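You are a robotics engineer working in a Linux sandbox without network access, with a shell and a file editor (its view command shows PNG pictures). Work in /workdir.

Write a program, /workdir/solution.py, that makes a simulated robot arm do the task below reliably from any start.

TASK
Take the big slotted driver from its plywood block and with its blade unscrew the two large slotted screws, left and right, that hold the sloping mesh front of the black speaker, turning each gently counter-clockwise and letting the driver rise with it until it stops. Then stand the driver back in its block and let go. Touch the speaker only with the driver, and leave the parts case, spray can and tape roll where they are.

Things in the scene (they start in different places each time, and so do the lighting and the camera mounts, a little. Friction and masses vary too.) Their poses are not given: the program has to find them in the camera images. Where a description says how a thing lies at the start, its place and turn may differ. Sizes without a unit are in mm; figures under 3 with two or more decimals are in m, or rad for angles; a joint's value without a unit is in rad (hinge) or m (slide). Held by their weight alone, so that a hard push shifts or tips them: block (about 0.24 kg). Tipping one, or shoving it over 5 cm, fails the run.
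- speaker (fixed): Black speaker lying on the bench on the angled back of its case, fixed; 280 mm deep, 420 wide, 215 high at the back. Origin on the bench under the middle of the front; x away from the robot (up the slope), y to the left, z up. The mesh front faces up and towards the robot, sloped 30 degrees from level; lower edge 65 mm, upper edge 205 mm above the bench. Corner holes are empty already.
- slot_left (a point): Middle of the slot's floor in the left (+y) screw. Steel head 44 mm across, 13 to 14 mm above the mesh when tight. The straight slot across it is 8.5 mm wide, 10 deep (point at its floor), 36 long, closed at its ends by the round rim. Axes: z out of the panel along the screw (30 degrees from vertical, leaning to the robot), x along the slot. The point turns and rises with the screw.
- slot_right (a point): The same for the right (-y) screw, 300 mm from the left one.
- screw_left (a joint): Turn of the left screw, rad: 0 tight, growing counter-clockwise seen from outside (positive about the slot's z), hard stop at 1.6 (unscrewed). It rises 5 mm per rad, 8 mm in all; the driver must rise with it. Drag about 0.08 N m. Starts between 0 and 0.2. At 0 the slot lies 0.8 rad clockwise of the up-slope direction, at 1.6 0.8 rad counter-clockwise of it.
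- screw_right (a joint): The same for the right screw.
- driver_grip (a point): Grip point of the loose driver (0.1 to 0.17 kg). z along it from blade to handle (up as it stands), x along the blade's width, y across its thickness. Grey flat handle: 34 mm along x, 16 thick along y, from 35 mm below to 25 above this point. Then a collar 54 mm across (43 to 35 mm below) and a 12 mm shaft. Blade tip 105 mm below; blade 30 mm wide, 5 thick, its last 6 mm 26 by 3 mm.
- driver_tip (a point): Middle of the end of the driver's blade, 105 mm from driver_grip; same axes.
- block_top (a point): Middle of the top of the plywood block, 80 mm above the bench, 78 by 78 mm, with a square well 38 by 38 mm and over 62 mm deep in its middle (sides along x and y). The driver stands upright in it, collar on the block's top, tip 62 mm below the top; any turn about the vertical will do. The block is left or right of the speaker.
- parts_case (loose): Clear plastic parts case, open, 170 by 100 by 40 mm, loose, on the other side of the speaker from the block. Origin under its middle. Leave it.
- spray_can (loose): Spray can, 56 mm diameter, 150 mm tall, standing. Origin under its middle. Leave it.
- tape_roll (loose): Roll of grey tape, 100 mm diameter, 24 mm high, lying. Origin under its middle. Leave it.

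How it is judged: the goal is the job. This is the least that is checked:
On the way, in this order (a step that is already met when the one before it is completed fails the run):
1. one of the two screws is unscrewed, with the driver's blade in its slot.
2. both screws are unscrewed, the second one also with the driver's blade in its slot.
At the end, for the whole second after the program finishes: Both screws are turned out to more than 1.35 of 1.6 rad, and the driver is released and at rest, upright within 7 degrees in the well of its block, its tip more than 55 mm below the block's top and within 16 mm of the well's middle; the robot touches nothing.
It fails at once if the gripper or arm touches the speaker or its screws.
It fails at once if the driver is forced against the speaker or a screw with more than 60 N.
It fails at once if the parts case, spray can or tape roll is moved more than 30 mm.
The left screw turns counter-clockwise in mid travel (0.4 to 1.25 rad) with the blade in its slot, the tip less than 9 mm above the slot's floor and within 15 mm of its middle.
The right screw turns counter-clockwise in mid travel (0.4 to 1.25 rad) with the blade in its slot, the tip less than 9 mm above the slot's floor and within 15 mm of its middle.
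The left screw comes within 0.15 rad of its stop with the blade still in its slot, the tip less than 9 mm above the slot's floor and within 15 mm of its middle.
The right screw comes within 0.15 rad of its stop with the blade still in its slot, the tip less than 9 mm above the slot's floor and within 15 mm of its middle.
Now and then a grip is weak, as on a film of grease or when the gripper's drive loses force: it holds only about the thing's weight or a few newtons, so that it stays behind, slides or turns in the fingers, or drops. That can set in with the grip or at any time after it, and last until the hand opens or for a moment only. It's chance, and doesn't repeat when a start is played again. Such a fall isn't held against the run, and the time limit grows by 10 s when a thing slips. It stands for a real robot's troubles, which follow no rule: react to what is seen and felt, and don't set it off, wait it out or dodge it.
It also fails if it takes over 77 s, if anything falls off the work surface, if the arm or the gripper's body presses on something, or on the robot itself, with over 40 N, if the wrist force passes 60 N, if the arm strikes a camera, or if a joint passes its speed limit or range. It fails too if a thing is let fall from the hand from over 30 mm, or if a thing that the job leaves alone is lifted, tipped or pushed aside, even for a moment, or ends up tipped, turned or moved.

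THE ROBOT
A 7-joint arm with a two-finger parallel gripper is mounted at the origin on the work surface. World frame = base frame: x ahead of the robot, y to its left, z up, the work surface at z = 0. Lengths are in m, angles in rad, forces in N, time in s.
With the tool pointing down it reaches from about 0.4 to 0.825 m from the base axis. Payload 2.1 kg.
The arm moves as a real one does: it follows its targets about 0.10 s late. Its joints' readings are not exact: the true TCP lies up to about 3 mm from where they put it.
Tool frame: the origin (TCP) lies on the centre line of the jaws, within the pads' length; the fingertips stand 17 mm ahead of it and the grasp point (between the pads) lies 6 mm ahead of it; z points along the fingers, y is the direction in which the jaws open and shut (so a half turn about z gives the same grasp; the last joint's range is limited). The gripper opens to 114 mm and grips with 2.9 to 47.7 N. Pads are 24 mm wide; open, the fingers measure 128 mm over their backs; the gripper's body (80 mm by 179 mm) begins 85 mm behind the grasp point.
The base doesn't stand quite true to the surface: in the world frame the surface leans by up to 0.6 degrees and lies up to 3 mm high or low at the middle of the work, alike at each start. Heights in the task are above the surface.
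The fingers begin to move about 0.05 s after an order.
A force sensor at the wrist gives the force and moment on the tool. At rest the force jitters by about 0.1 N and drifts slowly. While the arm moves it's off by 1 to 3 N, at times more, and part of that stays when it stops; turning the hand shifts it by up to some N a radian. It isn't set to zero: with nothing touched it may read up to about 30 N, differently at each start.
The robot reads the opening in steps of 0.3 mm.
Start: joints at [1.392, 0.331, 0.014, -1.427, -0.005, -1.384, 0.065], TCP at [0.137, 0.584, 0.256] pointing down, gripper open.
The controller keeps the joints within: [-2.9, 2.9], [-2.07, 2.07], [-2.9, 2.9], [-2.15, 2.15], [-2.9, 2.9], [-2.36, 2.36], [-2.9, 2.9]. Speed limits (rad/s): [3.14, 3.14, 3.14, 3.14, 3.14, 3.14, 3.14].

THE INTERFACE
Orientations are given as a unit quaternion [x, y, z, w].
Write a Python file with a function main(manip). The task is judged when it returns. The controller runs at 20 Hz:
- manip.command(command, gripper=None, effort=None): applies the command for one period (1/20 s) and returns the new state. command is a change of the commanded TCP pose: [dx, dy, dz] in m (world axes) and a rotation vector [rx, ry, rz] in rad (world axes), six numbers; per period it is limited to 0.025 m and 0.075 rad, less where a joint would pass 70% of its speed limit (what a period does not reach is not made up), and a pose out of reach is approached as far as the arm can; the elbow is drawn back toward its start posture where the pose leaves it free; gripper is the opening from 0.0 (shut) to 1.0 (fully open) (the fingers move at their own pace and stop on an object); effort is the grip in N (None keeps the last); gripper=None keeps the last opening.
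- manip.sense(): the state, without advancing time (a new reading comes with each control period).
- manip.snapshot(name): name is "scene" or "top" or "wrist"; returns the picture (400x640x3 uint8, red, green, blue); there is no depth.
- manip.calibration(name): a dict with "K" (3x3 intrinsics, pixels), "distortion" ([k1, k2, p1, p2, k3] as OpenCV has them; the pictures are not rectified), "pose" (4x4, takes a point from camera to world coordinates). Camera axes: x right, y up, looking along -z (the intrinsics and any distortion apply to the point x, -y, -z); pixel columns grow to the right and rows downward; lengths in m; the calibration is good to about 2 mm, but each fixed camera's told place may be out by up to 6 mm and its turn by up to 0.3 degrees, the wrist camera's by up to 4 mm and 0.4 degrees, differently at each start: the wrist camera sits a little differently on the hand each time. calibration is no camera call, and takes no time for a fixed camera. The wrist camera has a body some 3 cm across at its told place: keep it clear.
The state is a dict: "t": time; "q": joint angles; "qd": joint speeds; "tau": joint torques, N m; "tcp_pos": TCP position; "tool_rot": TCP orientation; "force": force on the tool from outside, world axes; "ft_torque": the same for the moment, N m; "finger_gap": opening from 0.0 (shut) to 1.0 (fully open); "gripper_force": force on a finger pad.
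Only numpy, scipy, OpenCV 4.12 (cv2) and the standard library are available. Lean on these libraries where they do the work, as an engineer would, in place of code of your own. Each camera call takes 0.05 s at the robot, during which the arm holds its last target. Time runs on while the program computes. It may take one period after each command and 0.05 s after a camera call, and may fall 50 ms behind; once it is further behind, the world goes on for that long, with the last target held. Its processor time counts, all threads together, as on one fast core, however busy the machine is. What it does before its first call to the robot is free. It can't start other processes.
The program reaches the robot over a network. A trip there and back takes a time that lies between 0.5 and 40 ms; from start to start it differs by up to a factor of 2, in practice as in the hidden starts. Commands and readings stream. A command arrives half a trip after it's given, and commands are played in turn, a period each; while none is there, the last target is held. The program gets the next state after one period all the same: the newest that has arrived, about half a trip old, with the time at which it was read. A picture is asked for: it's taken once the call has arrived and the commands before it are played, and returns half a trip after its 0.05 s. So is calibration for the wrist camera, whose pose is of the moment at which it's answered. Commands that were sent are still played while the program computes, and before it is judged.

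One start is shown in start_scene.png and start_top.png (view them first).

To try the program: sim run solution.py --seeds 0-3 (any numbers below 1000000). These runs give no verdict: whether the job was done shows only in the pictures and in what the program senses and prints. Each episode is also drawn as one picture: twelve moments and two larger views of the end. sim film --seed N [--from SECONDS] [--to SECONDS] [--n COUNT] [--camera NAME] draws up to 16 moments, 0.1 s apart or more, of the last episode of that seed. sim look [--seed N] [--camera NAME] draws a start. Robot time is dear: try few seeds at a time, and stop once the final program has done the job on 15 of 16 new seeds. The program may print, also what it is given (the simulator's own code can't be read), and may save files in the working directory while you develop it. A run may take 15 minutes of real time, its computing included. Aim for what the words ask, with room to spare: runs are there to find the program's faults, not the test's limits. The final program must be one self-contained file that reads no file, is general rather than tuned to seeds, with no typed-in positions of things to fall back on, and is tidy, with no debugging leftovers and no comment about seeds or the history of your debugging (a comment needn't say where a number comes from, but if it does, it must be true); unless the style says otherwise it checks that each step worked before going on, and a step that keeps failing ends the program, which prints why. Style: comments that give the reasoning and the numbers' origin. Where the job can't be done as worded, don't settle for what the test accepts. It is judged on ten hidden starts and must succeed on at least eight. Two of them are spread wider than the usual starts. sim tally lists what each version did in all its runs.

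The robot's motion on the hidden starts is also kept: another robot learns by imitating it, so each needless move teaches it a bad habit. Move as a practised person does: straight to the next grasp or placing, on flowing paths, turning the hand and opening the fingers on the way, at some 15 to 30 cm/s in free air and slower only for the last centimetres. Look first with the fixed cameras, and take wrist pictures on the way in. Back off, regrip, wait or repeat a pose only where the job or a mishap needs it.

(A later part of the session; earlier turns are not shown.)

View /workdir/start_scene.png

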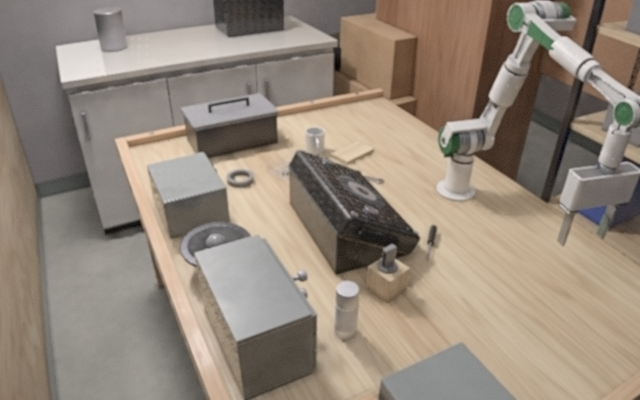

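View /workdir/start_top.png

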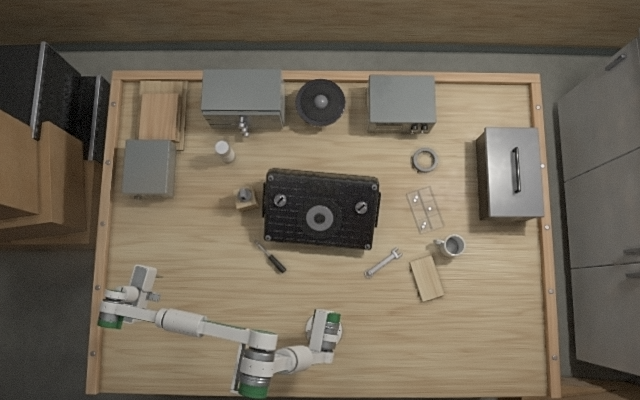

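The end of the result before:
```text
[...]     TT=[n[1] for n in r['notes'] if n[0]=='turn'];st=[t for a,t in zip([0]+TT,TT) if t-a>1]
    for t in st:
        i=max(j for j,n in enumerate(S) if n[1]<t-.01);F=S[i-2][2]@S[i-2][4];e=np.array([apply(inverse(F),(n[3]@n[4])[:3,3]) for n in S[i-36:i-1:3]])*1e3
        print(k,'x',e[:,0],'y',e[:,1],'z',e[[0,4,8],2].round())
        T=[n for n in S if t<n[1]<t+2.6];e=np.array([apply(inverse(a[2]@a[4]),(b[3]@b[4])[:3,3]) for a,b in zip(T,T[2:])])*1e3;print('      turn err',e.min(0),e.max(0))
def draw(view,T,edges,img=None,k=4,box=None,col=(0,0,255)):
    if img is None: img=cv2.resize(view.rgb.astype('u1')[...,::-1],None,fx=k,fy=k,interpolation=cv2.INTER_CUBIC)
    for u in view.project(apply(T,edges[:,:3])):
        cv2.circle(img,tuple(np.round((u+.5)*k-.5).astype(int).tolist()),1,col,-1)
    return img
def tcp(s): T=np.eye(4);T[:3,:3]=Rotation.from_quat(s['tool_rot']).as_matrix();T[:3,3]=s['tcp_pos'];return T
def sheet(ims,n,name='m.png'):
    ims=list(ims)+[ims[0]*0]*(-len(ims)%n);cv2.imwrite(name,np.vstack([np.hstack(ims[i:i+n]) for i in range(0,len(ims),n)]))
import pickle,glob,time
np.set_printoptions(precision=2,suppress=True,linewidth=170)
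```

```bash
cd /workdir; python3 tt.py 34 15 19.4; python3 - <<'E'
import pickle,numpy as np
np.set_printoptions(precision=2,suppress=True,linewidth=170)
r=pickle.load(open('data/r034.pkl','rb'))
for c,g,s in r['log']:
    if 15<s['t']<18: print('%.2f'%s['t'],s['q'],np.linalg.norm(c[:3]).round(4),np.linalg.norm(c[3:]).round(3))
E
```

```bash
cd /workdir; python3 tt.py 31 15 19; python3 tt.py 39 14 17
```

```text
15.05 err [ 1.5 -1.6  0.8] [ 2.5  2.2 10. ] corr [ 1.4 -2.   0.3] [1.2 3.3 0. ] [  4.   -0.3  -3.6   0.   -1.1   0.5 -21.6]
15.10 err [ 1.5 -1.6  0.8] [ 2.4  2.3 19.7] corr [ 1.4 -2.   0.3] [1.2 3.3 0. ] [ 0.3  0.1  0.5  0.2 -1.2 -0.1 16.2]
15.15 err [ 0.8 -0.8  0.4] [ 1.1  1.  13.1] corr [ 1.4 -2.   0.3] [1.2 3.3 0. ] [-2.5  0.1  2.3  0.1  0.7 -0.3 14. ]
15.20 err [ 0.1  0.  -0. ] [-0.2  0.1 -1.8] corr [ 1.4 -2.   0.3] [1.2 3.3 0. ] [-2.2  0.2  1.2 -0.1  1.3 -0.1  7.2]
15.25 err [0.2 0.  0. ] [-0.3  0.3  1. ] corr [ 1.4 -2.   0.3] [1.2 3.3 0. ] [-1.7 -0.3  1.1 -0.2  1.   0.   4.9]
15.30 err [0.2 0.1 0.1] [-0.5  0.3  2. ] corr [ 1.4 -2.   0.3] [1.2 3.3 0. ] [-2.2 -0.4  1.4 -0.3  1.4  0.2  5.8]
15.35 err [0.3 0.1 0.4] [-0.7  0.3  2. ] corr [ 1.3 -2.   0.3] [1.1 3.3 0. ] [-1.7 -0.9  1.5 -0.5  0.9 -0.5  8.3]
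15.40 err [0.4 0.1 0.7] [-0.9  0.3  1.2] corr [ 1.3 -2.   0.3] [1.1 3.3 0. ] [-3.6 -2.8  2.5  0.4  1.7 -2.9  9.8]
15.45 err [0.4 0.  0.8] [-1.3  0.1 -0.1] corr [ 1.3 -2.   0.3] [1.1 3.3 0. ] [-4.3 -5.2  2.3  0.5  0.5 -5.1 12.1]
15.50 err [-0.  -0.1  0.9] [-1.7 -0.4 -1.2] corr [ 1.3 -2.   0.3] [1.1 3.3 0. ] [-4.7 -7.1  1.8  0.8 -1.7 -8.4 13.3]
15.55 err [-0.7 -0.5  0.7] [-1.1 -1.1 -0.8] corr [ 1.3 -2.   0.3] [1.2 3.3 0. ] [ -6.7  -8.5   1.8   2.5   0.4 -11.1  11.2]
15.60 err [-1.5 -0.6  0.4] [-0.7 -1.5  1.1] corr [ 1.3 -2.   0.3] [ 1.2  3.3 -0. ] [ -7.9  -9.6   2.3   3.9  -0.8 -15.6  10.9]
15.65 err [-2.4 -0.8  0.2] [-0.1 -2.5  1.6] corr [ 1.3 -2.   0.3] [ 1.2  3.3 -0. ] [ -2.6 -10.6   2.6   4.2  -3.2 -16.7   7.8]
15.70 err [-1.7 -1.3  0.1] [ 0.9 -1.2  2.3] corr [ 1.3 -2.   0.3] [ 1.2  3.3 -0. ] [ -0.7 -11.3   3.9   5.   -5.5 -16.2   6.6]
15.75 err [-1.3 -1.2 -0.1] [ 0.6 -0.9  2.1] corr [ 1.3 -2.   0.3] [ 1.2  3.3 -0. ] [ -1.5 -12.8   3.7   6.1  -5.7 -17.5   7.3]
15.80 err [-1.  -1.  -0.4] [ 0.3 -0.8  3. ] corr [ 1.3 -2.   0.3] [ 1.2  3.3 -0. ] [ -2.7 -14.9   5.5   5.9  -5.6 -19.2  11.7]
15.85 err [-0.8 -1.  -0.6] [-0.2 -0.7  4.9] corr [ 1.3 -2.   0.3] [ 1.1  3.3 -0. ] [ -3.7 -17.7   9.2   4.7  -5.8 -20.3  21.4]
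15.90 err [-0.3 -1.1 -0.7] [-0.5 -0.3  7.5] corr [ 1.2 -2.   0.3] [ 1.1  3.3 -0. ] [ -5.9 -21.1  16.1   1.9  -6.1 -19.7  36.6]
15.95 err [ 0.2 -1.2 -0.7] [-0.9 -0.  10.5] corr [ 1.2 -2.   0.3] [ 1.   3.4 -0. ] [ -8.8 -24.5  24.8  -0.1  -5.3 -21.   58.1]
16.00 err [ 1.2  0.  -1.5] [-3.1  1.2 13.5] corr [ 1.2 -2.1  0.3] [0.9 3.4 0. ] [-12.5 -28.   35.7  -0.5  -5.2 -13.1  82.8]
16.05 err [ 2.4  1.8 -2.5] [-6.8  2.5 15.1] corr [ 1.1 -2.1  0.3] [0.9 3.4 0. ] [-16.1 -30.2  47.   -8.9  -5.2 -14.5 107.2]
16.10 err [ 2.8  1.8 -2.7] [-6.9  2.6 15.8] corr [ 1.  -2.1  0.3] [0.8 3.4 0. ] [-19.6 -30.8  56.6 -15.1   0.7 -11.7 130.5]
16.15 err [ 3.5  1.3 -2.6] [-5.9  4.  17.8] corr [ 0.9 -2.1  0.3] [0.8 3.4 0. ] [-22.  -30.1  65.2 -17.4   5.  -10.2 148.4]
16.20 err [ 3.8  1.  -2.7] [-5.5  4.  16.2] corr [ 0.8 -2.2  0.3] [0.8 3.4 0. ] [-23.8 -28.6  70.2 -17.4   4.5  -9.6 162.3]
16.25 err [ 3.9  0.6 -2.7] [-4.9  4.3 15.6] corr [ 0.7 -2.2  0.3] [0.7 3.4 0. ] [-24.7 -26.5  73.5 -15.9   7.7 -10.5 166.6]
16.30 err [ 4.1  0.2 -2.7] [-4.4  4.6 14.5] corr [ 0.6 -2.2  0.3] [0.7 3.4 0. ] [-24.4 -24.5  74.3 -13.8   8.6 -11.4 167.3]
16.35 err [ 4.2 -0.1 -2.8] [-4.1  4.9 13.8] corr [ 0.4 -2.2  0.3] [0.7 3.4 0. ] [-22.8 -23.1  74.2 -12.    9.  -11.8 170. ]
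16.40 err [ 4.3 -0.5 -2.8] [-4.   5.4 13.5] corr [ 0.3 -2.2  0.3] [0.7 3.4 0. ] [-20.5 -22.4  73.3 -10.8   8.8 -11.4 171.9]
16.45 err [ 4.4 -0.9 -2.8] [-3.8  5.9 13.3] corr [ 0.2 -2.2  0.3] [0.7 3.4 0. ] [-17.6 -22.2  72.4 -10.1   8.  -10.3 174.3]
16.50 err [ 4.4 -1.2 -2.7] [-3.5  6.4 13.2] corr [ 0.  -2.2  0.3] [0.7 3.4 0. ] [-14.  -22.5  71.1  -9.8   6.9  -8.9 177. ]
16.55 err [ 4.4 -1.6 -2.8] [-3.2  6.9 13.1] corr [-0.1 -2.2  0.3] [ 0.7  3.4 -0. ] [ -9.3 -23.   69.   -9.7   5.   -7.  180.3]
16.60 err [ 4.3 -2.  -2.9] [-2.9  7.7 13.1] corr [-0.2 -2.1  0.3] [ 0.7  3.4 -0. ] [ -2.  -24.1  65.3  -9.5   1.5  -5.1 185.1]
16.65 err [ 4.5 -2.4 -3.5] [-2.4  9.7 14.2] corr [-0.3 -2.1  0.3] [ 0.7  3.4 -0. ] [ 10.2 -25.7  57.3  -8.8  -4.5  -2.9 196.3]
16.70 err [ 4.7 -2.3 -4.6] [-2.6 12.9 14.3] corr [-0.5 -2.1  0.3] [ 0.7  3.4 -0. ] [ 43.2 -20.5  37.3  -5.6 -24.3  -3.8 209.6]
16.75 err [ 4.8 -1.7 -4.6] [-2.2 12.9  8.6] corr [-0.6 -2.   0.2] [ 0.7  3.4 -0. ] [ 89.1  -6.2   9.2  -4.3 -51.3  -4.4 212.1]
16.80 err [ 3.9 -1.  -4.2] [-0.6  9.9 -6.1] corr [-0.7 -2.   0.2] [ 0.7  3.5 -0. ] [126.7   0.7 -15.9  -2.5 -70.8   1.  217.8]
16.85 err [ 3.9  0.3 -4.3] [  2.2   8.8 -26.5] corr [-0.7 -1.9  0.2] [ 0.6  3.5 -0. ] [152.3   1.7 -41.4  -0.5 -78.3  -0.2 214.5]
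16.90 err [ 4.5  3.6 -4.4] [  5.    7.7 -46. ] corr [-0.8 -1.9  0.2] [ 0.5  3.5 -0. ] [165.4   4.9 -57.2  -0.3 -87.7   0.9 216. ]
16.95 err [ 5.4  7.8 -4.1] [  8.8   4.8 -64.6] corr [-0.9 -1.8  0.2] [0.4 3.5 0.1] [177.8   6.  -73.3   0.1 -93.4  -5.5 218.2]
17.00 err [ 6.3 13.4 -3.5] [  9.   -0.2 -83.8] corr [-1.  -1.8  0.2] [0.  3.2 3. ] [166.7   6.1 -61.7  -0.5 -86.4  -5.1 207.4]
17.05 err [ 7.9 17.7 -2.9] [   9.5   -4.8 -106.1] corr [-1.4 -2.4  0.4] [-0.6  3.3  8.3] [166.    5.4 -56.1  -0.2 -88.9 -11.7 210.1]
17.10 err [ 9.  20.3 -2.3] [  10.7  -10.1 -127.2] corr [-2.1 -3.5  0.6] [-1.3  3.6 16.1] [157.8   6.4 -44.8  -0.2 -80.7 -12.2 225.7]
17.15 err [ 9.9 21.2 -1.7] [  12.7  -15.7 -141.9] corr [-3.  -4.8  0.7] [-2.1  4.5 26. ] [128.4   8.8 -25.3  -0.  -72.8 -13.2 233.9]
17.20 err [11.6 22.4 -1.1] [  11.4  -18.2 -148.6] corr [-3.9 -5.9  0.8] [-3.1  5.8 37.1] [ 94.6  11.6  -1.6  -0.2 -54.3  -9.  208.8]
17.25 err [12.6 21.4 -0.5] [  12.   -20.8 -145.9] corr [-5.2 -7.1  0.9] [-3.9  7.5 48.5] [ 53.7  14.8  20.2  -0.1 -36.2  -4.9 204.1]
17.30 err [13.4 20.3  0. ] [  11.   -21.4 -138.8] corr [-6.5 -8.2  0.8] [-4.7  9.2 59.4] [ 24.8  16.7  33.1   0.4 -19.    0.6 172.7]
17.35 err [13.3 19.   0.5] [   9.3  -21.7 -128.4] corr [-7.9 -9.2  0.8] [-5.3 11.  69.6] [ 18.   18.2  28.1  -0.1 -15.5   1.1 150.9]
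17.40 err [13.3 17.5  0.9] [   8.2  -20.9 -119.7] corr [ -9.3 -10.1   0.7] [-5.8 12.7 79.2] [ 31.8  19.6   8.1   0.1 -23.3   4.2 116.3]
17.45 err [13.1 16.3  1.1] [   6.9  -19.2 -110.2] corr [-10.6 -11.1   0.6] [-6.3 14.4 88.4] [ 51.7  20.5 -14.7   0.3 -31.2   0.5 106.6]
17.50 err [13.1 15.2  1.4] [  5.3 -17.  -99.4] corr [-11.8 -12.    0.4] [-6.8 15.9 97.2] [ 81.   22.1 -42.   -0.2 -44.9  -1.4  86.5]
17.62 err [ 8.1 11.5  1. ] [  2.2 -18.4 -88.7] corr [-13.1 -12.9   0.3] [ -6.8  17.1 105.2] [ 33.8  14.  -20.5  -0.4 -21.7  -2.4  26.9]
17.68 err [ 9.1 11.7  1.4] [  0.5 -16.1 -84.4] corr [-13.9 -13.8   0.1] [ -7.2  19.  115.2] [ 56.3   8.5 -44.1   0.2 -39.   -2.4  51.4]
17.73 err [ 9.5 11.1  2.1] [  1.  -14.4 -75.9] corr [-14.7 -14.7  -0.2] [ -7.3  20.7 122.9] [ 79.   10.8 -52.6  -0.9 -32.9  -0.   63. ]
17.77 err [8.4 9.6 2. ] [  2.8 -14.  -68.6] corr [-15.4 -15.2  -0.3] [ -7.4  22.  128.2] [ 77.   12.1 -50.8   0.2 -33.6   1.3  49. ]
17.82 err [6.7 8.2 1. ] [  4.2 -14.8 -60.9] corr [-16.  -15.5  -0.4] [ -7.5  23.3 132.7] [ 54.6  12.3 -40.4  -0.2 -26.6   2.3  47.8]
17.88 err [6.8 7.4 0.5] [  4.6 -12.9 -55.5] corr [-16.3 -15.7  -0.5] [ -8.1  24.4 137. ] [ 32.   13.7 -29.2   0.  -16.2   8.   31.1]
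17.93 err [6.3 6.8 0.6] [  4.  -12.2 -48.8] corr [-16.8 -15.9  -0.5] [ -8.5  25.3 140.9] [ 12.1  15.7 -17.7  -0.3  -7.9  12.2  22.4]
17.98 err [6.2 6.6 1.2] [  2.3 -10.4 -43.5] corr [-17.2 -16.   -0.6] [ -9.   25.8 143.9] [  0.8  17.7 -12.7  -0.5  -3.3  13.1  15.7]
18.02 err [5.7 7.1 2.5] [ -1.7  -8.9 -40.1] corr [-17.6 -16.1  -0.7] [ -9.3  25.7 146.4] [ -1.9  21.3 -11.2  -0.3   0.9  14.3  11.8]
18.07 err [4.5 7.5 4.4] [ -6.2  -7.8 -38.9] corr [-17.7 -16.   -0.8] [ -9.4  25.  146.5] [-6.6 17.  -9.4 -2.1  3.6 20.8  8.4]
18.12 err [4.5 8.  4.8] [ -8.   -6.3 -37.5] corr [-17.9 -15.8  -0.8] [ -9.6  24.7 146.5] [ -6.1  11.7 -13.3   0.5   0.8  18.5   6.1]
18.18 err [4.4 8.7 5.4] [ -9.3  -6.  -36.2] corr [-18.  -15.6  -0.8] [ -9.6  24.5 146.6] [ -5.2  10.7 -13.6  -0.6   5.3  12.9   0.7]
18.23 err [4.4 9.5 5.9] [-10.7  -5.9 -35.5] corr [-18.1 -15.5  -0.8] [ -9.5  24.4 146.6] [ -5.3  10.4 -13.6   0.2   2.4  15.6  -0. ]
18.27 err [ 4.3 10.2  6.3] [-11.8  -5.8 -34.5] corr [-18.2 -15.3  -0.8] [ -9.4  24.4 146.6] [ -5.1  10.6 -12.8  -0.2   4.6  13.2  -0. ]
18.32 err [ 4.3 11.   6.7] [-13.1  -5.8 -34.2] corr [-18.3 -15.2  -0.8] [ -9.3  24.3 146.6] [ -5.3  10.9 -11.7   0.2   3.4  13.9  -2.6]
18.38 err [ 4.4 11.7  7.1] [-14.1  -5.7 -33.9] corr [-18.4 -15.1  -0.8] [ -9.2  24.3 146.6] [ -5.4  11.3 -10.7   0.8   4.8  11.4  -3. ]
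18.43 err [ 4.9 12.   7.2] [-14.7  -5.4 -33. ] corr [-18.5 -15.1  -0.8] [ -9.1  24.4 146.6] [-5.6 11.6 -9.6  2.4  3.3 12.1 -3.6]
18.48 err [ 5.6 11.9  7.1] [-14.5  -4.7 -31.7] corr [-18.5 -15.   -0.8] [ -9.1  24.5 146.6] [-2.4 12.1 -9.8  2.8  0.9  9.5 -3.4]
18.52 err [ 5.7 11.5  6.9] [-13.9  -4.8 -31.6] corr [-18.6 -15.   -0.8] [ -9.   24.7 146.6] [-1.5 12.2 -7.2  2.4  3.5 11.  -4.5]
18.57 err [ 5.6 11.   6.6] [-13.   -5.  -31.7] corr [-18.6 -14.9  -0.8] [ -9.   24.9 146.6] [-1.3 12.4 -7.   2.3  2.9  9.8 -4.5]
18.62 err [ 5.6 10.6  6.4] [-12.4  -5.  -31.7] corr [-18.6 -14.9  -0.8] [ -8.9  24.9 146.5] [-1.1 12.7 -6.9  2.   3.2  9.8 -4.7]
18.68 err [ 5.5 10.3  6.3] [-11.9  -5.1 -31.8] corr [-18.6 -14.9  -0.8] [ -8.9  25.  146.5] [-1.1 12.7 -6.7  1.8  3.   9.7 -4.7]
18.73 err [ 5.5 10.1  6.1] [-11.5  -5.2 -31.9] corr [-18.6 -14.9  -0.8] [ -8.9  25.  146.5] [-1.1 12.6 -6.7  1.6  3.1  9.6 -4.7]
18.77 err [5.4 9.9 6.1] [-11.2  -5.3 -32. ] corr [-18.6 -14.9  -0.8] [ -8.9  25.  146.5] [-1.2 12.5 -6.5  1.6  3.1  9.6 -4.7]
18.82 err [5.4 9.7 6. ] [-11.   -5.3 -32.1] corr [-18.6 -14.9  -0.8] [ -8.9  25.  146.5] [-1.4 12.  -6.2  1.3  3.   9.2 -4.5]
18.88 err [5.3 9.6 5.9] [-10.8  -5.3 -32.2] corr [-18.6 -14.9  -0.9] [ -8.8  24.9 146.6] [-1.3 11.2 -5.8  1.2  2.8  8.7 -4.3]
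18.93 err [5.3 9.6 5.8] [-10.7  -5.3 -32.2] corr [-18.6 -14.9  -0.9] [ -8.8  24.9 146.6] [-1.3 10.2 -5.1  1.   2.7  7.7 -3.8]
18.98 err [5.3 9.5 5.7] [-10.6  -5.3 -32.3] corr [-18.6 -14.9  -0.9] [ -8.8  24.8 146.6] [-1.1  8.7 -4.4  0.9  2.2  6.6 -3.4]
19.02 err [5.3 9.5 5.6] [-10.4  -5.3 -32.3] corr [-18.6 -14.9  -0.9] [ -8.7  24.7 146.6] [-1.   7.3 -3.7  0.7  1.9  5.7 -2.9]
19.07 err [5.3 9.5 5.5] [-10.3  -5.2 -32.3] corr [-18.6 -14.9  -0.9] [ -8.7  24.7 146.6] [-0.8  5.8 -2.9  0.6  1.6  4.5 -2.3]
19.12 err [5.3 9.4 5.4] [-10.2  -5.2 -32.3] corr [-18.6 -14.9  -0.9] [ -8.7  24.6 146.6] [-0.7  4.5 -2.1  0.6  1.2  3.5 -1.7]
19.18 err [5.3 9.4 5.4] [-10.1  -5.2 -32.3] corr [-18.6 -14.9  -0.9] [ -8.6  24.6 146.6] [-0.5  3.3 -1.6  0.4  0.8  2.6 -1.3]
19.23 err [5.3 9.4 5.2] [-10.2  -5.2 -32.2] corr [-18.6 -14.9  -0.9] [ -8.6  24.5 146.6] [ 0.   1.8 -0.6  1.5  0.8 -0.2 -0. ]
19.27 err [5.3 9.3 4.9] [-10.2  -5.  -28.5] corr [-18.6 -14.9  -0.9] [ -8.5  24.5 146.6] [ 1.1  1.1 -0.6  0.7 -0.4  0.  20.4]
19.32 err [5.2 9.1 4.7] [ -9.9  -4.9 -26.9] corr [-18.6 -14.9  -0.9] [ -8.5  26.2 146.4] [ 1.3  0.8 -1.4  0.4  0.5  0.4  8.7]
19.38 err [5.1 9.3 4.7] [ -9.2  -6.6 -38.2] corr [-18.5 -15.1  -0.9] [ -8.6  26.2 146.4] [  9.2  -0.6 -15.5   1.6   3.9   1.7 -47.5]
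15.05 [ 0.23 -0.25 -0.32 -2.07  0.09 -0.9  -1.32] 0.0021 0.041
15.10 [ 0.23 -0.25 -0.32 -2.07  0.09 -0.9  -1.32] 0.0 0.0
15.15 [ 0.23 -0.25 -0.32 -2.07  0.09 -0.9  -1.32] 0.0001 0.001
15.20 [ 0.23 -0.25 -0.32 -2.07  0.09 -0.9  -1.31] 0.0002 0.003
15.25 [ 0.23 -0.25 -0.32 -2.07  0.09 -0.9  -1.31] 0.0005 0.005
15.30 [ 0.23 -0.25 -0.32 -2.07  0.09 -0.9  -1.3 ] 0.0008 0.007
15.35 [ 0.22 -0.25 -0.31 -2.07  0.09 -0.9  -1.3 ] 0.0012 0.008
15.40 [ 0.22 -0.25 -0.31 -2.07  0.09 -0.91 -1.3 ] 0.0017 0.008
15.45 [ 0.22 -0.25 -0.31 -2.07  0.09 -0.91 -1.29] 0.0021 0.007
15.50 [ 0.22 -0.26 -0.31 -2.07  0.09 -0.91 -1.28] 0.0024 0.005
15.55 [ 0.22 -0.26 -0.31 -2.07  0.09 -0.92 -1.28] 0.0027 0.003
15.60 [ 0.21 -0.26 -0.31 -2.07  0.09 -0.92 -1.27] 0.003 0.001
15.65 [ 0.21 -0.27 -0.31 -2.07  0.09 -0.93 -1.27] 0.0034 0.0
15.70 [ 0.21 -0.27 -0.31 -2.06  0.09 -0.94 -1.26] 0.0038 0.001
15.75 [ 0.21 -0.28 -0.31 -2.06  0.08 -0.95 -1.26] 0.0042 0.003
15.80 [ 0.21 -0.29 -0.3  -2.06  0.08 -0.96 -1.25] 0.0047 0.008
15.85 [ 0.21 -0.3  -0.3  -2.06  0.08 -0.97 -1.25] 0.0054 0.016
15.90 [ 0.2  -0.31 -0.29 -2.05  0.08 -0.98 -1.23] 0.0063 0.025
15.95 [ 0.2  -0.32 -0.28 -2.05  0.07 -0.99 -1.21] 0.0076 0.035
16.00 [ 0.19 -0.33 -0.27 -2.05  0.07 -0.99 -1.17] 0.009 0.045
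16.05 [ 0.19 -0.34 -0.25 -2.06  0.07 -1.   -1.12] 0.0102 0.053
16.10 [ 0.18 -0.36 -0.22 -2.06  0.07 -1.01 -1.07] 0.011 0.058
16.15 [ 0.17 -0.38 -0.19 -2.07  0.07 -1.01 -0.99] 0.0114 0.06
16.20 [ 0.16 -0.39 -0.16 -2.08  0.07 -1.02 -0.92] 0.0116 0.061
16.25 [ 0.14 -0.4  -0.12 -2.09  0.07 -1.02 -0.84] 0.0116 0.061
16.30 [ 0.13 -0.42 -0.08 -2.1   0.08 -1.03 -0.75] 0.0117 0.061
16.35 [ 0.12 -0.43 -0.05 -2.1   0.08 -1.03 -0.67] 0.0117 0.061
16.40 [ 0.11 -0.44 -0.01 -2.11  0.09 -1.04 -0.58] 0.0118 0.061
16.45 [ 0.1  -0.45  0.03 -2.11  0.09 -1.05 -0.5 ] 0.0118 0.061
16.50 [ 0.09 -0.46  0.06 -2.12  0.09 -1.05 -0.41] 0.0119 0.061
16.55 [ 0.09 -0.47  0.1  -2.12  0.1  -1.05 -0.32] 0.0119 0.061
16.60 [ 0.08 -0.49  0.13 -2.13  0.1  -1.06 -0.23] 0.012 0.061
16.65 [ 0.08 -0.5   0.16 -2.13  0.1  -1.06 -0.13] 0.012 0.061
16.70 [ 0.1  -0.51  0.19 -2.14  0.09 -1.06 -0.03] 0.012 0.061
16.75 [ 0.13 -0.52  0.2  -2.14  0.07 -1.06  0.07] 0.012 0.061
16.80 [ 0.19 -0.52  0.2  -2.14  0.04 -1.06  0.18] 0.012 0.061
16.85 [ 0.26 -0.52  0.18 -2.14  0.   -1.06  0.29] 0.012 0.062
16.90 [ 0.34 -0.52  0.16 -2.14 -0.04 -1.06  0.4 ] 0.0119 0.062
16.95 [ 0.42 -0.51  0.13 -2.14 -0.09 -1.06  0.51] 0.0119 0.062
17.00 [ 0.51 -0.51  0.09 -2.14 -0.14 -1.07  0.62] 0.012 0.064
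17.05 [ 0.59 -0.51  0.06 -2.14 -0.18 -1.07  0.73] 0.0126 0.066
17.10 [ 0.67 -0.5   0.04 -2.14 -0.22 -1.08  0.83] 0.0126 0.066
17.15 [ 0.74 -0.5   0.02 -2.14 -0.26 -1.08  0.94] 0.0119 0.063
17.20 [ 0.8  -0.5   0.01 -2.14 -0.29 -1.09  1.05] 0.0104 0.056
17.25 [ 0.83 -0.49  0.02 -2.14 -0.31 -1.09  1.16] 0.0088 0.047
17.30 [ 0.85 -0.48  0.03 -2.14 -0.33 -1.09  1.25] 0.0069 0.036
17.35 [ 0.86 -0.47  0.05 -2.14 -0.33 -1.09  1.33] 0.0053 0.026
17.40 [ 0.88 -0.46  0.06 -2.14 -0.34 -1.09  1.4 ] 0.0043 0.018
17.45 [ 0.9  -0.45  0.06 -2.14 -0.36 -1.09  1.46] 0.0039 0.013
17.50 [ 0.93 -0.44  0.04 -2.14 -0.38 -1.09  1.51] 0.0038 0.01
17.62 [ 1.03 -0.42 -0.01 -2.14 -0.42 -1.09  1.59] 0.0037 0.008
17.68 [ 1.05 -0.41 -0.03 -2.14 -0.43 -1.09  1.6 ] 0.0036 0.01
17.73 [ 1.08 -0.41 -0.05 -2.14 -0.45 -1.09  1.63] 0.0033 0.009
17.77 [ 1.12 -0.4  -0.08 -2.14 -0.47 -1.09  1.66] 0.0032 0.007
17.82 [ 1.15 -0.4  -0.1  -2.14 -0.48 -1.09  1.68] 0.0031 0.008
17.88 [ 1.17 -0.39 -0.12 -2.14 -0.49 -1.08  1.7 ] 0.0031 0.008
17.93 [ 1.18 -0.38 -0.13 -2.14 -0.5  -1.08  1.71] 0.003 0.009
17.98 [ 1.19 -0.37 -0.14 -2.14 -0.5  -1.07  1.72] 0.003 0.009
```

```text
15.05 err [-0.8 -4.5  0.9] [ 5.8 -1.7  1.8] corr [ 1.1 -2.1  0. ] [ 1.2  3.3 -0. ] [ -0.9 -15.5   4.3   5.8  -7.7 -17.   11.8]
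15.10 err [-0.6 -3.6  0.4] [ 4.1 -1.4  4.1] corr [ 1.1 -2.1  0. ] [ 1.1  3.3 -0. ] [ -4.5 -17.7   8.    4.6  -9.4 -19.1  22.9]
15.15 err [-0.9 -2.6 -0. ] [ 2.3 -2.   7.4] corr [ 1.  -2.1  0. ] [ 1.1  3.3 -0. ] [ -2.5 -19.9  12.8   2.3 -10.7 -19.5  42.8]
15.20 err [-0.5 -2.6 -0.2] [ 1.8 -1.7 11.3] corr [ 1.  -2.1  0. ] [ 1.   3.4 -0. ] [ -3.6 -21.6  22.7  -0.4 -13.5 -20.3  65.1]
15.25 err [ 0.2 -1.9 -0.6] [ 0.7 -1.1 14.8] corr [ 1.  -2.1  0. ] [ 0.9  3.4 -0. ] [ -5.6 -23.1  32.7   0.4 -17.3 -16.2  93.4]
15.30 err [ 2.   0.1 -1.5] [-3.   1.3 17.2] corr [ 0.9 -2.2  0. ] [0.9 3.4 0. ] [ -7.8 -24.1  43.9  -3.8 -19.1 -12.2 120.8]
15.35 err [ 3.   0.6 -1.9] [-3.9  2.7 19. ] corr [ 0.8 -2.2  0. ] [0.8 3.4 0. ] [-10.  -23.8  53.8 -10.5 -18.8 -13.4 145.9]
15.40 err [ 3.4  0.1 -1.9] [-3.3  3.1 19.6] corr [ 0.7 -2.2  0. ] [0.8 3.4 0. ] [-12.1 -22.7  61.7 -13.5 -18.8 -10.1 165.3]
15.45 err [ 3.6 -0.3 -1.9] [-2.8  3.6 19.1] corr [ 0.6 -2.2  0. ] [0.8 3.4 0. ] [-13.7 -21.6  67.1 -14.  -17.7  -8.6 177.2]
15.50 err [ 3.8 -0.7 -1.9] [-2.1  4.  18.1] corr [ 0.5 -2.2  0. ] [0.8 3.4 0. ] [-14.2 -20.1  69.4 -13.7 -16.3  -8.4 183.1]
15.55 err [ 3.8 -1.1 -1.9] [-1.5  4.2 17. ] corr [ 0.3 -2.2  0. ] [0.7 3.4 0. ] [-13.9 -18.6  69.6 -12.3 -15.   -8.5 185.1]
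15.60 err [ 3.8 -1.5 -2. ] [-1.1  4.4 16.4] corr [ 0.2 -2.2  0. ] [0.7 3.4 0. ] [-13.2 -17.3  69.  -10.7 -13.6  -8.7 185.2]
15.65 err [ 3.8 -1.9 -2. ] [-0.6  4.5 16.1] corr [ 0.1 -2.2  0. ] [0.7 3.4 0. ] [-12.4 -15.8  68.1  -9.1 -12.4  -9.2 184.8]
15.70 err [ 3.7 -2.2 -2. ] [-0.2  4.5 16. ] corr [-0.  -2.2  0. ] [0.7 3.4 0. ] [-11.6 -14.4  67.1  -7.4 -11.2  -9.6 184.3]
15.75 err [ 3.6 -2.6 -2. ] [ 0.2  4.6 15.9] corr [-0.2 -2.2  0. ] [0.7 3.4 0. ] [-10.9 -13.   66.2  -5.8 -10.4  -9.8 183.7]
15.80 err [ 3.4 -2.9 -2. ] [ 0.6  4.6 15.9] corr [-0.3 -2.1  0. ] [ 0.7  3.4 -0. ] [-10.  -11.7  65.3  -4.1  -9.5 -10.3 183.1]
15.85 err [ 3.2 -3.2 -2. ] [ 1.   4.5 15.9] corr [-0.4 -2.1  0. ] [ 0.7  3.4 -0. ] [ -9.3 -10.3  64.4  -2.4  -9.  -10.7 182.3]
15.90 err [ 3.  -3.5 -2. ] [ 1.4  4.4 15.9] corr [-0.5 -2.   0. ] [ 0.7  3.4 -0. ] [ -8.7  -8.8  63.6  -0.8  -8.6 -11.1 181.9]
15.95 err [ 2.8 -3.8 -2. ] [ 1.8  4.4 15.9] corr [-0.7 -2.   0. ] [ 0.7  3.4 -0. ] [ -7.8  -7.5  62.9   0.2  -8.5 -10.5 181.5]
16.00 err [ 2.1 -4.  -1.8] [ 2.   3.7 15.7] corr [-0.8 -1.9  0. ] [ 0.7  3.4 -0. ] [ -7.2  -6.1  62.   -0.2  -8.1 -12.1 181.2]
16.05 err [ 0.6 -3.9 -1.3] [ 1.8  1.9 15.5] corr [-0.9 -1.8  0. ] [ 0.7  3.4 -0. ] [ -6.5  -4.6  61.5   0.1  -8.6 -12.  180.8]
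16.10 err [-1.2 -3.6 -0.5] [ 1.1 -0.4 14.7] corr [-1.  -1.8  0. ] [ 0.7  3.4 -0. ] [ -6.   -3.   61.9   1.6  -7.8 -14.8 180.4]
16.15 err [-2.6 -3.6  0. ] [ 0.5 -2.1 13.3] corr [-1.1 -1.7  0. ] [ 0.7  3.4 -0. ] [ -5.3  -1.5  63.    5.5  -9.5 -12.6 180. ]
16.20 err [-3.3 -4.5  0.1] [ 0.6 -2.2 10.6] corr [-1.2 -1.6  0. ] [ 0.7  3.4 -0. ] [ -4.6  -0.2  65.4   8.4 -10.1 -13.2 180.6]
16.25 err [-4.2 -5.9 -0.2] [ 2.1 -2.2  7.1] corr [-1.3 -1.5  0. ] [ 0.7  3.4 -0. ] [  1.1  -0.5  57.9   9.9 -13.3 -16.3 180.8]
16.30 err [-5.  -6.4 -0.8] [ 3.2 -1.9  3.4] corr [-1.3 -1.4  0. ] [ 0.7  3.4 -0. ] [ -2.9   0.7  57.6  11.6  -9.6 -13.4 172.4]
16.35 err [-4.9 -6.1 -1.2] [ 3.1 -0.7 -1.1] corr [-1.4 -1.3  0. ] [ 0.7  3.4 -0. ] [ -2.7   3.4  55.   12.9 -13.1 -14.7 169.7]
16.40 err [-5.2 -5.6 -1.4] [ 3.3 -0.6 -0.4] corr [-1.5 -1.2  0. ] [ 0.7  3.4 -0. ] [ -1.3   5.6  53.5  13.5 -12.6 -14.5 178.2]
16.45 err [-5.5 -5.2 -1.4] [ 3.7 -0.6 -1.3] corr [-1.5 -1.1  0. ] [ 0.8  3.4 -0. ] [  0.3   7.7  49.3  13.9 -14.  -12.9 167.3]
16.50 err [-5.5 -4.7 -1.4] [ 4.1 -0.7 -2.7] corr [-1.6 -1.   0. ] [ 0.8  3.4 -0. ] [  0.8   9.8  42.6  12.8 -16.1 -10.5 153.5]
16.55 err [-5.1 -3.8 -1.2] [ 4.  -0.4 -2.5] corr [-1.6 -0.9  0. ] [ 0.9  3.4 -0. ] [  4.5  11.6  33.   10.5 -17.   -7.5 137.2]
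16.60 err [-4.9 -3.2 -1. ] [ 4.2 -0.5 -3.8] corr [-1.7 -0.8  0. ] [ 1.   3.4 -0. ] [  8.3  13.   22.9   7.1 -18.1  -3.  101.7]
16.65 err [-4.7 -2.7 -0.8] [ 4.3 -0.6 -5.4] corr [-1.7 -0.8  0. ] [ 1.1  3.4 -0. ] [ 11.7  14.   12.    3.6 -18.8   0.5  84.1]
16.70 err [-4.5 -1.8 -0.7] [ 2.9 -0.9 -6.9] corr [-1.7 -0.8  0. ] [ 1.1  3.3 -0. ] [ 14.5  14.6   1.9  -0.6 -18.8   3.6  57.2]
16.75 err [-4.3 -1.6 -0.8] [ 2.3 -0.7 -7.4] corr [-1.7 -0.7  0. ] [ 1.2  3.3 -0. ] [ 15.4  15.3  -2.4   0.2 -19.1   9.8  35. ]
16.88 err [-3.6 -4.5 -3.7] [ 6.3 -0.  -8.9] corr [-1.7 -0.7  0. ] [ 1.2  3.3 -0. ] [ 5.8  6.1 -7.3 -1.  -8.2  2.   5.4]
16.93 err [-2.5 -4.  -3.5] [ 5.7  1.1 -9. ] corr [-1.5 -0.4  0.2] [ 1.2  3.3 -0. ] [ 11.7   9.4 -12.1  -3.  -12.7   9.9   3.5]
16.98 err [-1.8 -3.8 -2.1] [ 5.9  1.2 -8. ] corr [-1.5 -0.4  0.3] [ 1.2  3.3 -0. ] [ 15.9  13.7 -15.4  -6.1 -15.3  12.   12.6]
17.02 err [-1.3 -2.6 -0.7] [ 4.2  0.9 -6.3] corr [-1.5 -0.4  0.3] [ 1.2  3.3 -0. ] [ 17.5  15.4 -18.1  -7.  -17.3  12.   12.4]
17.07 err [-0.8 -1.4 -0.1] [ 2.6  0.6 -4.6] corr [-1.5 -0.4  0.3] [ 1.2  3.3 -0. ] [ 17.5  15.6 -18.6  -5.8 -17.2  12.5   9.8]
17.12 err [-0.2 -0.6  0.4] [ 1.4  0.5 -3.4] corr [-1.5 -0.4  0.3] [ 1.2  3.3 -0. ] [ 17.6  15.2 -19.5  -4.2 -17.   11.9   5.7]
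17.18 err [0.4 0.  0.7] [ 0.6  0.5 -2.4] corr [-1.5 -0.4  0.3] [ 1.2  3.3 -0. ] [ 17.6  14.8 -20.4  -2.8 -15.9  10.8   0.8]
17.23 err [0.9 0.5 1. ] [-0.1  0.6 -0.6] corr [-1.5 -0.4  0.3] [1.3 3.3 0. ] [ 17.8  14.2 -21.6  -1.4 -15.1   9.8  -3.1]
17.27 err [1.2 0.9 1.2] [-0.6  0.7 -0.1] corr [-1.5 -0.4  0.3] [1.3 3.3 0. ] [ 19.1  13.8 -23.2  -0.3 -15.1   8.8  -9.3]
17.32 err [1.2 1.  1.2] [-0.7  0.7 -0.3] corr [-1.5 -0.4  0.3] [1.3 3.3 0. ] [ 19.4  13.  -22.9   0.  -12.9   8.9 -13.2]
17.38 err [0.8 1.2 1.4] [-0.9  0.4 -0.4] corr [-1.5 -0.4  0.3] [1.3 3.3 0. ] [ 19.   12.7 -23.2   0.  -12.1   7.8 -15.1]
17.43 err [0.5 1.6 1.6] [-1.5  0.1 -0.4] corr [-1.4 -0.4  0.3] [1.3 3.3 0. ] [ 18.5  12.4 -22.9  -0.  -11.7   7.8 -15.1]
17.48 err [0.1 1.9 1.8] [-2.  -0.1 -0.1] corr [-1.4 -0.4  0.3] [1.3 3.3 0. ] [ 18.   12.  -22.1  -0.  -11.3   7.8 -13.2]
17.52 err [-0.2  2.1  1.9] [-2.3 -0.3  0.2] corr [-1.4 -0.5  0.3] [1.2 3.3 0. ] [ 17.6  11.8 -20.9   0.  -11.2   8.2 -10. ]
17.57 err [-0.4  2.1  2. ] [-2.4 -0.4  0.6] corr [-1.4 -0.5  0.3] [1.2 3.3 0. ] [ 17.1  11.5 -19.5  -0.  -11.2   8.4  -6. ]
17.62 err [-0.6  1.9  1.9] [-2.1 -0.4  0.9] corr [-1.4 -0.5  0.3] [1.2 3.3 0. ] [ 16.6  11.3 -18.   -0.  -11.4   8.8  -1.8]
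17.68 err [-0.6  1.6  1.7] [-1.6 -0.3  0.8] corr [-1.4 -0.5  0.3] [1.2 3.3 0. ] [ 16.2  11.  -16.7  -0.1 -11.4   9.   -0. ]
17.73 err [-0.4  1.   1.5] [-0.8 -0.1  0.4] corr [-1.4 -0.5  0.3] [1.2 3.3 0. ] [ 15.9  10.9 -15.8   0.  -11.6   9.2   5.7]
17.77 err [-0.2  0.3  1.1] [0.2 0.2 0.6] corr [-1.4 -0.5  0.3] [ 1.2  3.3 -0. ] [ 15.7  10.8 -15.2   0.  -11.5   9.4   7.4]
17.82 err [ 0.  -0.4  0.8] [1.2 0.5 0.8] corr [-1.4 -0.5  0.3] [ 1.2  3.3 -0. ] [ 15.4  10.7 -14.8   0.1 -11.4   9.3   8.2]
17.88 err [ 0.3 -1.   0.5] [2.2 0.9 0.8] corr [-1.4 -0.5  0.3] [ 1.2  3.3 -0. ] [ 15.1  10.6 -14.8  -1.  -11.4   9.8   8.6]
17.93 err [ 0.3 -1.1  0.5] [2.2 0.8 0.9] corr [-1.4 -0.5  0.3] [ 1.2  3.3 -0. ] [ 14.9  10.6 -14.8  -2.5 -10.8   8.8   8.6]
17.98 err [ 0.2 -0.8  0.6] [1.7 0.6 0.9] corr [-1.4 -0.5  0.3] [ 1.2  3.3 -0. ] [ 14.6  10.5 -14.7  -2.7 -10.8   9.    8.2]
18.02 err [ 0.1 -0.5  0.7] [1.3 0.5 0.9] corr [-1.4 -0.5  0.3] [ 1.2  3.3 -0. ] [ 14.5  10.2 -14.7  -2.3 -10.6   8.8   7.9]
18.07 err [-0.  -0.2  0.7] [0.9 0.3 1. ] corr [-1.4 -0.5  0.3] [ 1.2  3.3 -0. ] [ 14.3   9.7 -14.6  -2.   -9.8   8.2   7.4]
18.12 err [-0.1 -0.   0.8] [0.6 0.2 1. ] corr [-1.4 -0.5  0.3] [ 1.2  3.3 -0. ] [ 14.3   8.9 -14.5  -1.5  -9.    7.3   6.9]
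18.18 err [-0.1  0.1  0.8] [0.4 0.2 1. ] corr [-1.4 -0.5  0.3] [ 1.2  3.3 -0. ] [ 14.3   8.  -14.4  -1.   -8.5   6.3   6.3]
18.23 err [-0.2  0.2  0.7] [0.3 0.1 1. ] corr [-1.4 -0.5  0.3] [ 1.2  3.3 -0. ] [ 14.3   7.1 -14.3  -0.5  -7.4   5.3   5.5]
18.27 err [-0.2  0.3  0.7] [0.2 0.1 1. ] corr [-1.4 -0.5  0.3] [ 1.2  3.3 -0. ] [ 14.2   6.3 -14.2  -0.   -6.7   4.3   4.8]
18.32 err [-0.2  0.3  0.7] [0.2 0.2 1. ] corr [-1.4 -0.5  0.3] [ 1.2  3.3 -0. ] [ 14.2   5.5 -14.1   0.   -6.    3.7   4.4]
18.38 err [-0.3  0.5  0.7] [-0.   0.1  1. ] corr [-1.4 -0.5  0.3] [1.2 3.3 0. ] [ 14.2   5.2 -14.   -0.1  -5.5   2.9   3.8]
18.43 err [-0.4  0.6  0.8] [-0.2  0.   0.9] corr [-1.4 -0.5  0.3] [1.2 3.3 0. ] [ 13.9   4.9 -13.9   0.   -5.3   2.7   3.8]
18.48 err [-0.4  0.9  0.9] [-0.5 -0.   0.9] corr [-1.4 -0.5  0.3] [1.2 3.3 0. ] [ 13.8   4.8 -13.9   0.   -5.    2.7   3.5]
18.52 err [-0.5  1.1  1. ] [-0.8 -0.1  1. ] corr [-1.4 -0.5  0.3] [1.2 3.3 0. ] [ 13.5   4.7 -13.9   0.1  -4.8   2.6   3.4]
18.57 err [-0.5  1.4  1.1] [-1.2 -0.2  1.2] corr [-1.4 -0.5  0.3] [1.2 3.3 0. ] [ 13.4   4.8 -14.    0.1  -4.7   2.7   3.2]
18.62 err [-0.4  1.8  1.3] [-1.6 -0.2  1.5] corr [-1.4 -0.5  0.3] [1.2 3.3 0. ] [ 13.2   4.6 -14.3  -0.   -4.6   2.7   3.3]
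18.68 err [-0.2  2.2  1.4] [-2.2 -0.1  2. ] corr [-1.4 -0.5  0.3] [1.2 3.3 0. ] [ 13.    4.7 -14.6   0.   -4.6   2.7   3.2]
18.73 err [0.1 2.8 1.6] [-2.8 -0.1  2.7] corr [-1.4 -0.5  0.3] [1.2 3.3 0. ] [ 12.7   4.6 -15.    0.1  -4.4   2.8   3.1]
18.77 err [0.5 3.5 1.8] [-3.5  0.1  3.7] corr [-1.4 -0.5  0.3] [1.2 3.3 0. ] [ 12.6   4.6 -15.3   0.   -4.3   2.8   3.1]
18.82 err [0.8 3.6 1.4] [-3.8  0.6  4.2] corr [-1.4 -0.5  0.3] [1.2 3.3 0. ] [ 15.5   3.3 -11.2   1.8 -10.1  -0.8   2.3]
18.88 err [0.4 2.6 0.7] [-2.8  1.2  1.5] corr [-1.4 -0.5  0.3] [ 1.2  3.3 -0. ] [ 15.3   3.6 -11.1   1.9  -3.7   4.6   3. ]
18.93 err [-1.   1.4  0.6] [-0.5 -0.6  1.3] corr [-1.4 -0.5  0.3] [ 1.2  3.3 -0. ] [-0.5  1.   5.1 -0.9 -0.  -9.2  0.7]
18.98 err [-2.  -0.7  0.3] [ 1.9 -1.1 -1.5] corr [-1.4 -0.5  0.3] [ 1.2  3.3 -0. ] [ 14.9   0.2 -12.3   1.6  -5.6  -0.4   1.2]
14.03 err [-0.3 -3.1  0.2] [ 1.6 -0.2 -9.5] corr [-0.5 -1.4  0.1] [ 0.7  3.5 -0. ] [-30.3  -6.6 -21.1   5.   28.4  -5.8  51. ]
14.08 err [-0.5 -3.1  0.3] [ 1.5 -0.3 -9.6] corr [-0.6 -1.3  0.1] [ 0.7  3.5 -0. ] [-30.9  -5.3 -21.2   7.2  29.3  -6.4  50.2]
14.13 err [-0.6 -3.   0.3] [ 1.5 -0.4 -9.7] corr [-0.7 -1.3  0.1] [ 0.7  3.5 -0. ] [-31.4  -3.9 -21.3   8.4  30.1  -7.1  49.5]
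14.18 err [-0.8 -3.   0.4] [ 1.4 -0.5 -9.8] corr [-0.7 -1.2  0.1] [ 0.7  3.5 -0. ] [-32.2  -2.3 -21.3   9.4  30.9  -7.7  48.6]
14.23 err [-0.9 -2.9  0.4] [ 1.4 -0.6 -9.8] corr [-0.8 -1.2  0.1] [ 0.7  3.5 -0. ] [-33.   -0.9 -21.3  10.6  31.7  -8.2  47.9]
14.28 err [-1.1 -2.9  0.4] [ 1.3 -0.7 -9.9] corr [-0.9 -1.1  0.1] [ 0.7  3.5 -0. ] [-33.7   0.2 -21.3  11.6  32.5  -8.4  46.9]
14.33 err [-1.2 -2.9  0.1] [  1.5  -0.4 -10.4] corr [-0.9 -1.   0.1] [ 0.7  3.5 -0. ] [-34.5   0.1 -21.1  12.8  33.3  -9.7  44.9]
14.38 err [-1.  -2.8 -0.4] [  2.    0.6 -11.5] corr [-1.  -0.9  0.1] [ 0.7  3.5 -0. ] [-35.3   1.6 -21.2  14.3  33.9 -10.1  42.7]
14.43 err [-0.8 -2.7 -0.8] [  2.3   1.4 -13.5] corr [-1.  -0.9  0.1] [ 0.7  3.5 -0. ] [-36.4   4.2 -20.8  15.2  34.9 -10.7  40.3]
14.48 err [-0.9 -2.7 -0.9] [  2.5   1.5 -16.4] corr [-1.1 -0.8  0.1] [ 0.7  3.5 -0. ] [-37.2   6.3 -20.2  16.   35.7 -11.3  38.3]
14.53 err [-1.  -2.6 -1. ] [  2.5   1.5 -17.9] corr [-1.1 -0.7  0.1] [ 0.7  3.5 -0. ] [-38.4   8.  -19.4  16.5  36.4 -11.4  42.8]
14.58 err [-1.  -2.3 -1. ] [  2.2   1.7 -18.5] corr [-1.1 -0.6  0.1] [ 0.7  3.4 -0. ] [-37.8   9.6 -18.1  16.6  34.8 -10.5  38.7]
14.63 err [-0.9 -2.2 -1.1] [  2.1   2.  -19. ] corr [-1.2 -0.5  0.1] [ 0.8  3.4 -0. ] [-36.4  10.8 -15.2  15.4  33.3  -8.8  35.7]
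14.68 err [-0.9 -1.9 -1.1] [  1.9   2.3 -19.2] corr [-1.2 -0.5  0.1] [ 0.9  3.4 -0. ] [-33.9  11.5 -11.6  12.8  30.2  -6.   29.6]
14.73 err [-0.7 -1.6 -1.2] [  1.8   2.6 -18.9] corr [-1.2 -0.4  0.1] [ 0.9  3.4 -0. ] [-30.2  11.9  -7.4   9.5  26.2  -2.2  21.9]
14.78 err [-0.6 -1.4 -1.3] [  1.9   2.6 -16.3] corr [-1.2 -0.4  0.1] [ 1.   3.4 -0. ] [-25.9  12.8  -3.    6.   22.9   0.9  16.6]
14.83 err [-1.  -1.  -1.2] [  1.4   1.1 -13.3] corr [-1.2 -0.4  0.1] [ 1.1  3.3 -0. ] [-21.4  12.8   0.5   1.1  19.7   5.6   8.5]
14.88 err [-0.8 -0.3 -1.1] [ 1.1  0.7 -9.1] corr [-1.2 -0.3  0.1] [ 1.1  3.3 -0. ] [-18.4  12.8   1.7  -0.2  13.1   8.2   1.8]
15.03 err [ 2.2 -0.6 -2.9] [ 1.8  3.6 -1.4] corr [-1.2 -0.3  0.1] [ 1.2  3.3 -0. ] [-3.8  3.8  3.5 -0.8  3.6  2.9 -0.9]
15.08 err [ 2.1 -0.8 -3.1] [ 1.9  3.4 -1. ] corr [-1.2 -0.3  0.1] [ 1.2  3.3 -0. ] [-5.4  3.5  3.7 -2.1  4.4  6.5 -2.9]
15.13 err [ 2.5 -0.8 -2.2] [ 2.2  4.2 -0.6] corr [-1.2 -0.3  0.1] [ 1.2  3.3 -0. ] [-9.7  8.2  6.5 -5.1  7.1 11.3 -5.2]
15.18 err [ 1.9 -0.5 -1.2] [ 1.7  3.2 -0.2] corr [-1.2 -0.3  0.1] [ 1.2  3.3 -0. ] [-11.2  10.2   8.4  -6.7   8.7  11.9  -6.8]
15.23 err [ 1.2 -0.3 -0.9] [ 1.2  1.9 -0. ] corr [-1.2 -0.3  0.1] [ 1.2  3.3 -0. ] [-11.8  11.2   8.8  -5.8   9.1  13.1  -7.4]
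15.28 err [ 0.7 -0.1 -0.6] [0.8 1.2 0. ] corr [-1.2 -0.3  0.1] [ 1.2  3.3 -0. ] [-12.3  11.5   8.4  -4.3   9.2  12.6  -7.4]
15.33 err [ 0.4  0.  -0.4] [0.5 0.7 0.1] corr [-1.2 -0.3  0.1] [ 1.2  3.3 -0. ] [-12.6  12.    7.9  -2.6   9.5  11.8  -7.3]
15.38 err [ 0.2  0.2 -0.2] [0.3 0.4 0.3] corr [-1.2 -0.3  0.1] [ 1.2  3.3 -0. ] [-12.7  12.2   7.5  -0.7   9.7  11.   -7.3]
15.43 err [ 0.1  0.3 -0.1] [0.2 0.3 0.4] corr [-1.2 -0.3  0.1] [ 1.2  3.3 -0. ] [-12.8  12.3   7.2   0.2   9.8  11.1  -7.1]
15.48 err [-0.4  0.6  0.3] [-0.2 -0.3  0.5] corr [-1.2 -0.3  0.1] [ 1.2  3.3 -0. ] [-13.2  12.7   7.1  -0.1  10.1   8.8  -7. ]
15.53 err [-1.4  1.1  0.7] [-0.8 -1.7  0.8] corr [-1.2 -0.3  0.1] [ 1.2  3.3 -0. ] [-13.3  12.7   6.9   0.1  10.1   9.   -6.8]
15.58 err [-2.4  1.8  1.3] [-1.6 -3.   1. ] corr [-1.2 -0.3  0.1] [ 1.2  3.3 -0. ] [-13.2  12.9   7.    0.    9.9   8.2  -6.5]
15.63 err [-3.3  2.3  1.7] [-2.3 -4.5  1.3] corr [-1.2 -0.3  0.1] [ 1.2  3.3 -0. ] [-13.3  12.9   7.1   2.7   9.7   8.5  -6.2]
15.68 err [-3.   2.2  1.6] [-2.1 -4.   1.3] corr [-1.2 -0.3  0.1] [1.2 3.3 0. ] [-13.   12.3   7.3   4.8   9.4   9.1  -6. ]
15.73 err [-2.4  1.9  1.3] [-1.7 -2.9  1.2] corr [-1.2 -0.3  0.1] [1.2 3.3 0. ] [-12.7  11.8   7.5   4.6   8.8   8.5  -5.8]
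15.78 err [-1.9  1.6  1. ] [-1.3 -2.2  1.1] corr [-1.2 -0.3  0.1] [1.2 3.3 0. ] [-12.2  11.1   7.7   3.4   8.3   8.4  -5.4]
15.83 err [-1.4  1.4  0.8] [-1.  -1.6  1. ] corr [-1.2 -0.3  0.1] [1.2 3.3 0. ] [-11.6  10.2   8.    1.9   7.5   8.8  -5.2]
15.88 err [-1.1  1.2  0.7] [-0.8 -1.2  1. ] corr [-1.2 -0.3  0.1] [1.2 3.3 0. ] [-11.    9.3   8.2   0.5   6.8   8.8  -4.9]
15.93 err [-0.9  1.1  0.5] [-0.6 -0.9  1. ] corr [-1.2 -0.3  0.1] [1.2 3.3 0. ] [-10.4   8.6   8.4  -0.1   6.2   8.1  -4.7]
15.98 err [-0.3  0.7  0.2] [-0.2 -0.2  0.9] corr [-1.2 -0.3  0.1] [1.2 3.3 0. ] [-9.9  7.9  8.5  0.   5.6 10.  -4.5]
16.03 err [ 0.6  0.2 -0.2] [0.4 1.1 0.8] corr [-1.2 -0.3  0.1] [ 1.2  3.3 -0. ] [-9.3  7.3  8.5  0.   5.3  9.2 -4.4]
16.08 err [ 1.6 -0.4 -0.7] [1.1 2.4 0.6] corr [-1.2 -0.3  0.1] [ 1.2  3.3 -0. ] [-9.   7.2  8.6  0.1  5.   9.9 -4.3]
16.13 err [ 2.7 -1.  -1.1] [1.9 4.1 0.3] corr [-1.2 -0.3  0.1] [ 1.2  3.3 -0. ] [-8.8  7.   8.4 -1.6  4.9 10.8 -4.2]
16.18 err [ 2.8 -1.1 -1.2] [2.  4.1 0.3] corr [-1.2 -0.3  0.1] [ 1.2  3.3 -0. ] [-8.7  7.2  8.3 -4.   4.8  8.7 -4.1]
16.23 err [ 2.2 -0.8 -1. ] [1.6 3.2 0.4] corr [-1.2 -0.3  0.1] [ 1.2  3.3 -0. ] [-8.4  7.2  8.3 -4.7  4.7  9.3 -3.9]
16.28 err [ 1.7 -0.5 -0.7] [1.3 2.5 0.5] corr [-1.2 -0.3  0.1] [ 1.2  3.3 -0. ] [-8.3  6.9  8.1 -4.5  4.4  9.3 -3.9]
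16.33 err [ 1.3 -0.3 -0.5] [0.9 1.9 0.6] corr [-1.2 -0.3  0.1] [ 1.2  3.3 -0. ] [-8.1  6.5  8.  -4.1  4.1  8.7 -3.6]
16.38 err [ 0.9 -0.1 -0.4] [0.7 1.4 0.7] corr [-1.2 -0.3  0.1] [ 1.2  3.3 -0. ] [-7.8  5.9  7.7 -3.6  3.8  7.9 -3.3]
16.43 err [ 0.6  0.  -0.2] [0.5 1.  0.7] corr [-1.2 -0.3  0.1] [ 1.2  3.3 -0. ] [-7.5  5.1  7.8 -3.1  3.   6.9 -2.8]
16.48 err [ 0.4  0.  -0.1] [0.5 0.6 0.5] corr [-1.2 -0.3  0.1] [ 1.2  3.3 -0. ] [-7.2  4.1  8.1 -2.7  2.5  6.  -2.4]
16.53 err [ 0.1 -0.2  0.1] [0.6 0.3 0.1] corr [-1.2 -0.3  0.1] [ 1.2  3.3 -0. ] [-7.   3.2  8.2 -2.3  2.1  4.9 -1.9]
16.58 err [-0.2 -0.5  0.3] [ 0.8 -0.1 -0.5] corr [-1.2 -0.3  0.1] [ 1.2  3.3 -0. ] [-6.8  2.6  8.4 -2.   1.7  4.1 -1.5]
16.63 err [-0.5 -1.1  0.4] [ 1.2 -0.5 -1.3] corr [-1.2 -0.3  0.1] [ 1.2  3.3 -0. ] [-6.5  2.1  8.7 -1.8  1.4  3.6 -1.3]
16.68 err [-0.8 -1.7  0.6] [ 1.7 -0.9 -2.2] corr [-1.2 -0.3  0.1] [ 1.2  3.3 -0. ] [-6.3  1.8  9.  -1.6  1.1  3.3 -1.1]
16.73 err [-1.1 -2.5  0.8] [ 2.3 -1.3 -3.1] corr [-1.2 -0.3  0.1] [ 1.2  3.3 -0. ] [-3.   1.7  5.2 -1.6  0.5  3.3 -1.6]
16.78 err [-1.4 -2.7  0.7] [ 2.3 -1.7 -3.9] corr [-1.2 -0.3  0.1] [ 1.2  3.3 -0. ] [-4.8  0.3  4.5  1.3 -0.9 -1.7 -2.5]
16.83 err [-0.9 -2.6 -0.1] [ 2.8 -1.2 -2.5] corr [-1.2 -0.3  0.1] [ 1.2  3.3 -0. ] [-6.2  0.4  3.6  0.1  1.4  1.8 -0.4]
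16.88 err [ 0.1 -2.  -0.9] [ 2.7  0.6 -1.4] corr [-1.2 -0.3  0.1] [1.2 3.3 0. ] [-4.6  0.1  1.3 -0.7 -0.   3.4  0.1]
16.93 err [ 1.4  0.4 -0.5] [0.7 2.5 1.8] corr [-1.2 -0.3  0.1] [1.2 3.3 0. ] [-6.1  0.8  3.4 -3.3 -3.4  3.6 -0.5]
16.98 err [1.2 3.3 0.9] [-2.2  1.5  5.2] corr [-1.2 -0.3  0.1] [1.2 3.3 0. ] [-3.8 -0.6  2.7 -4.5 -4.2  3.  -2.6]
```

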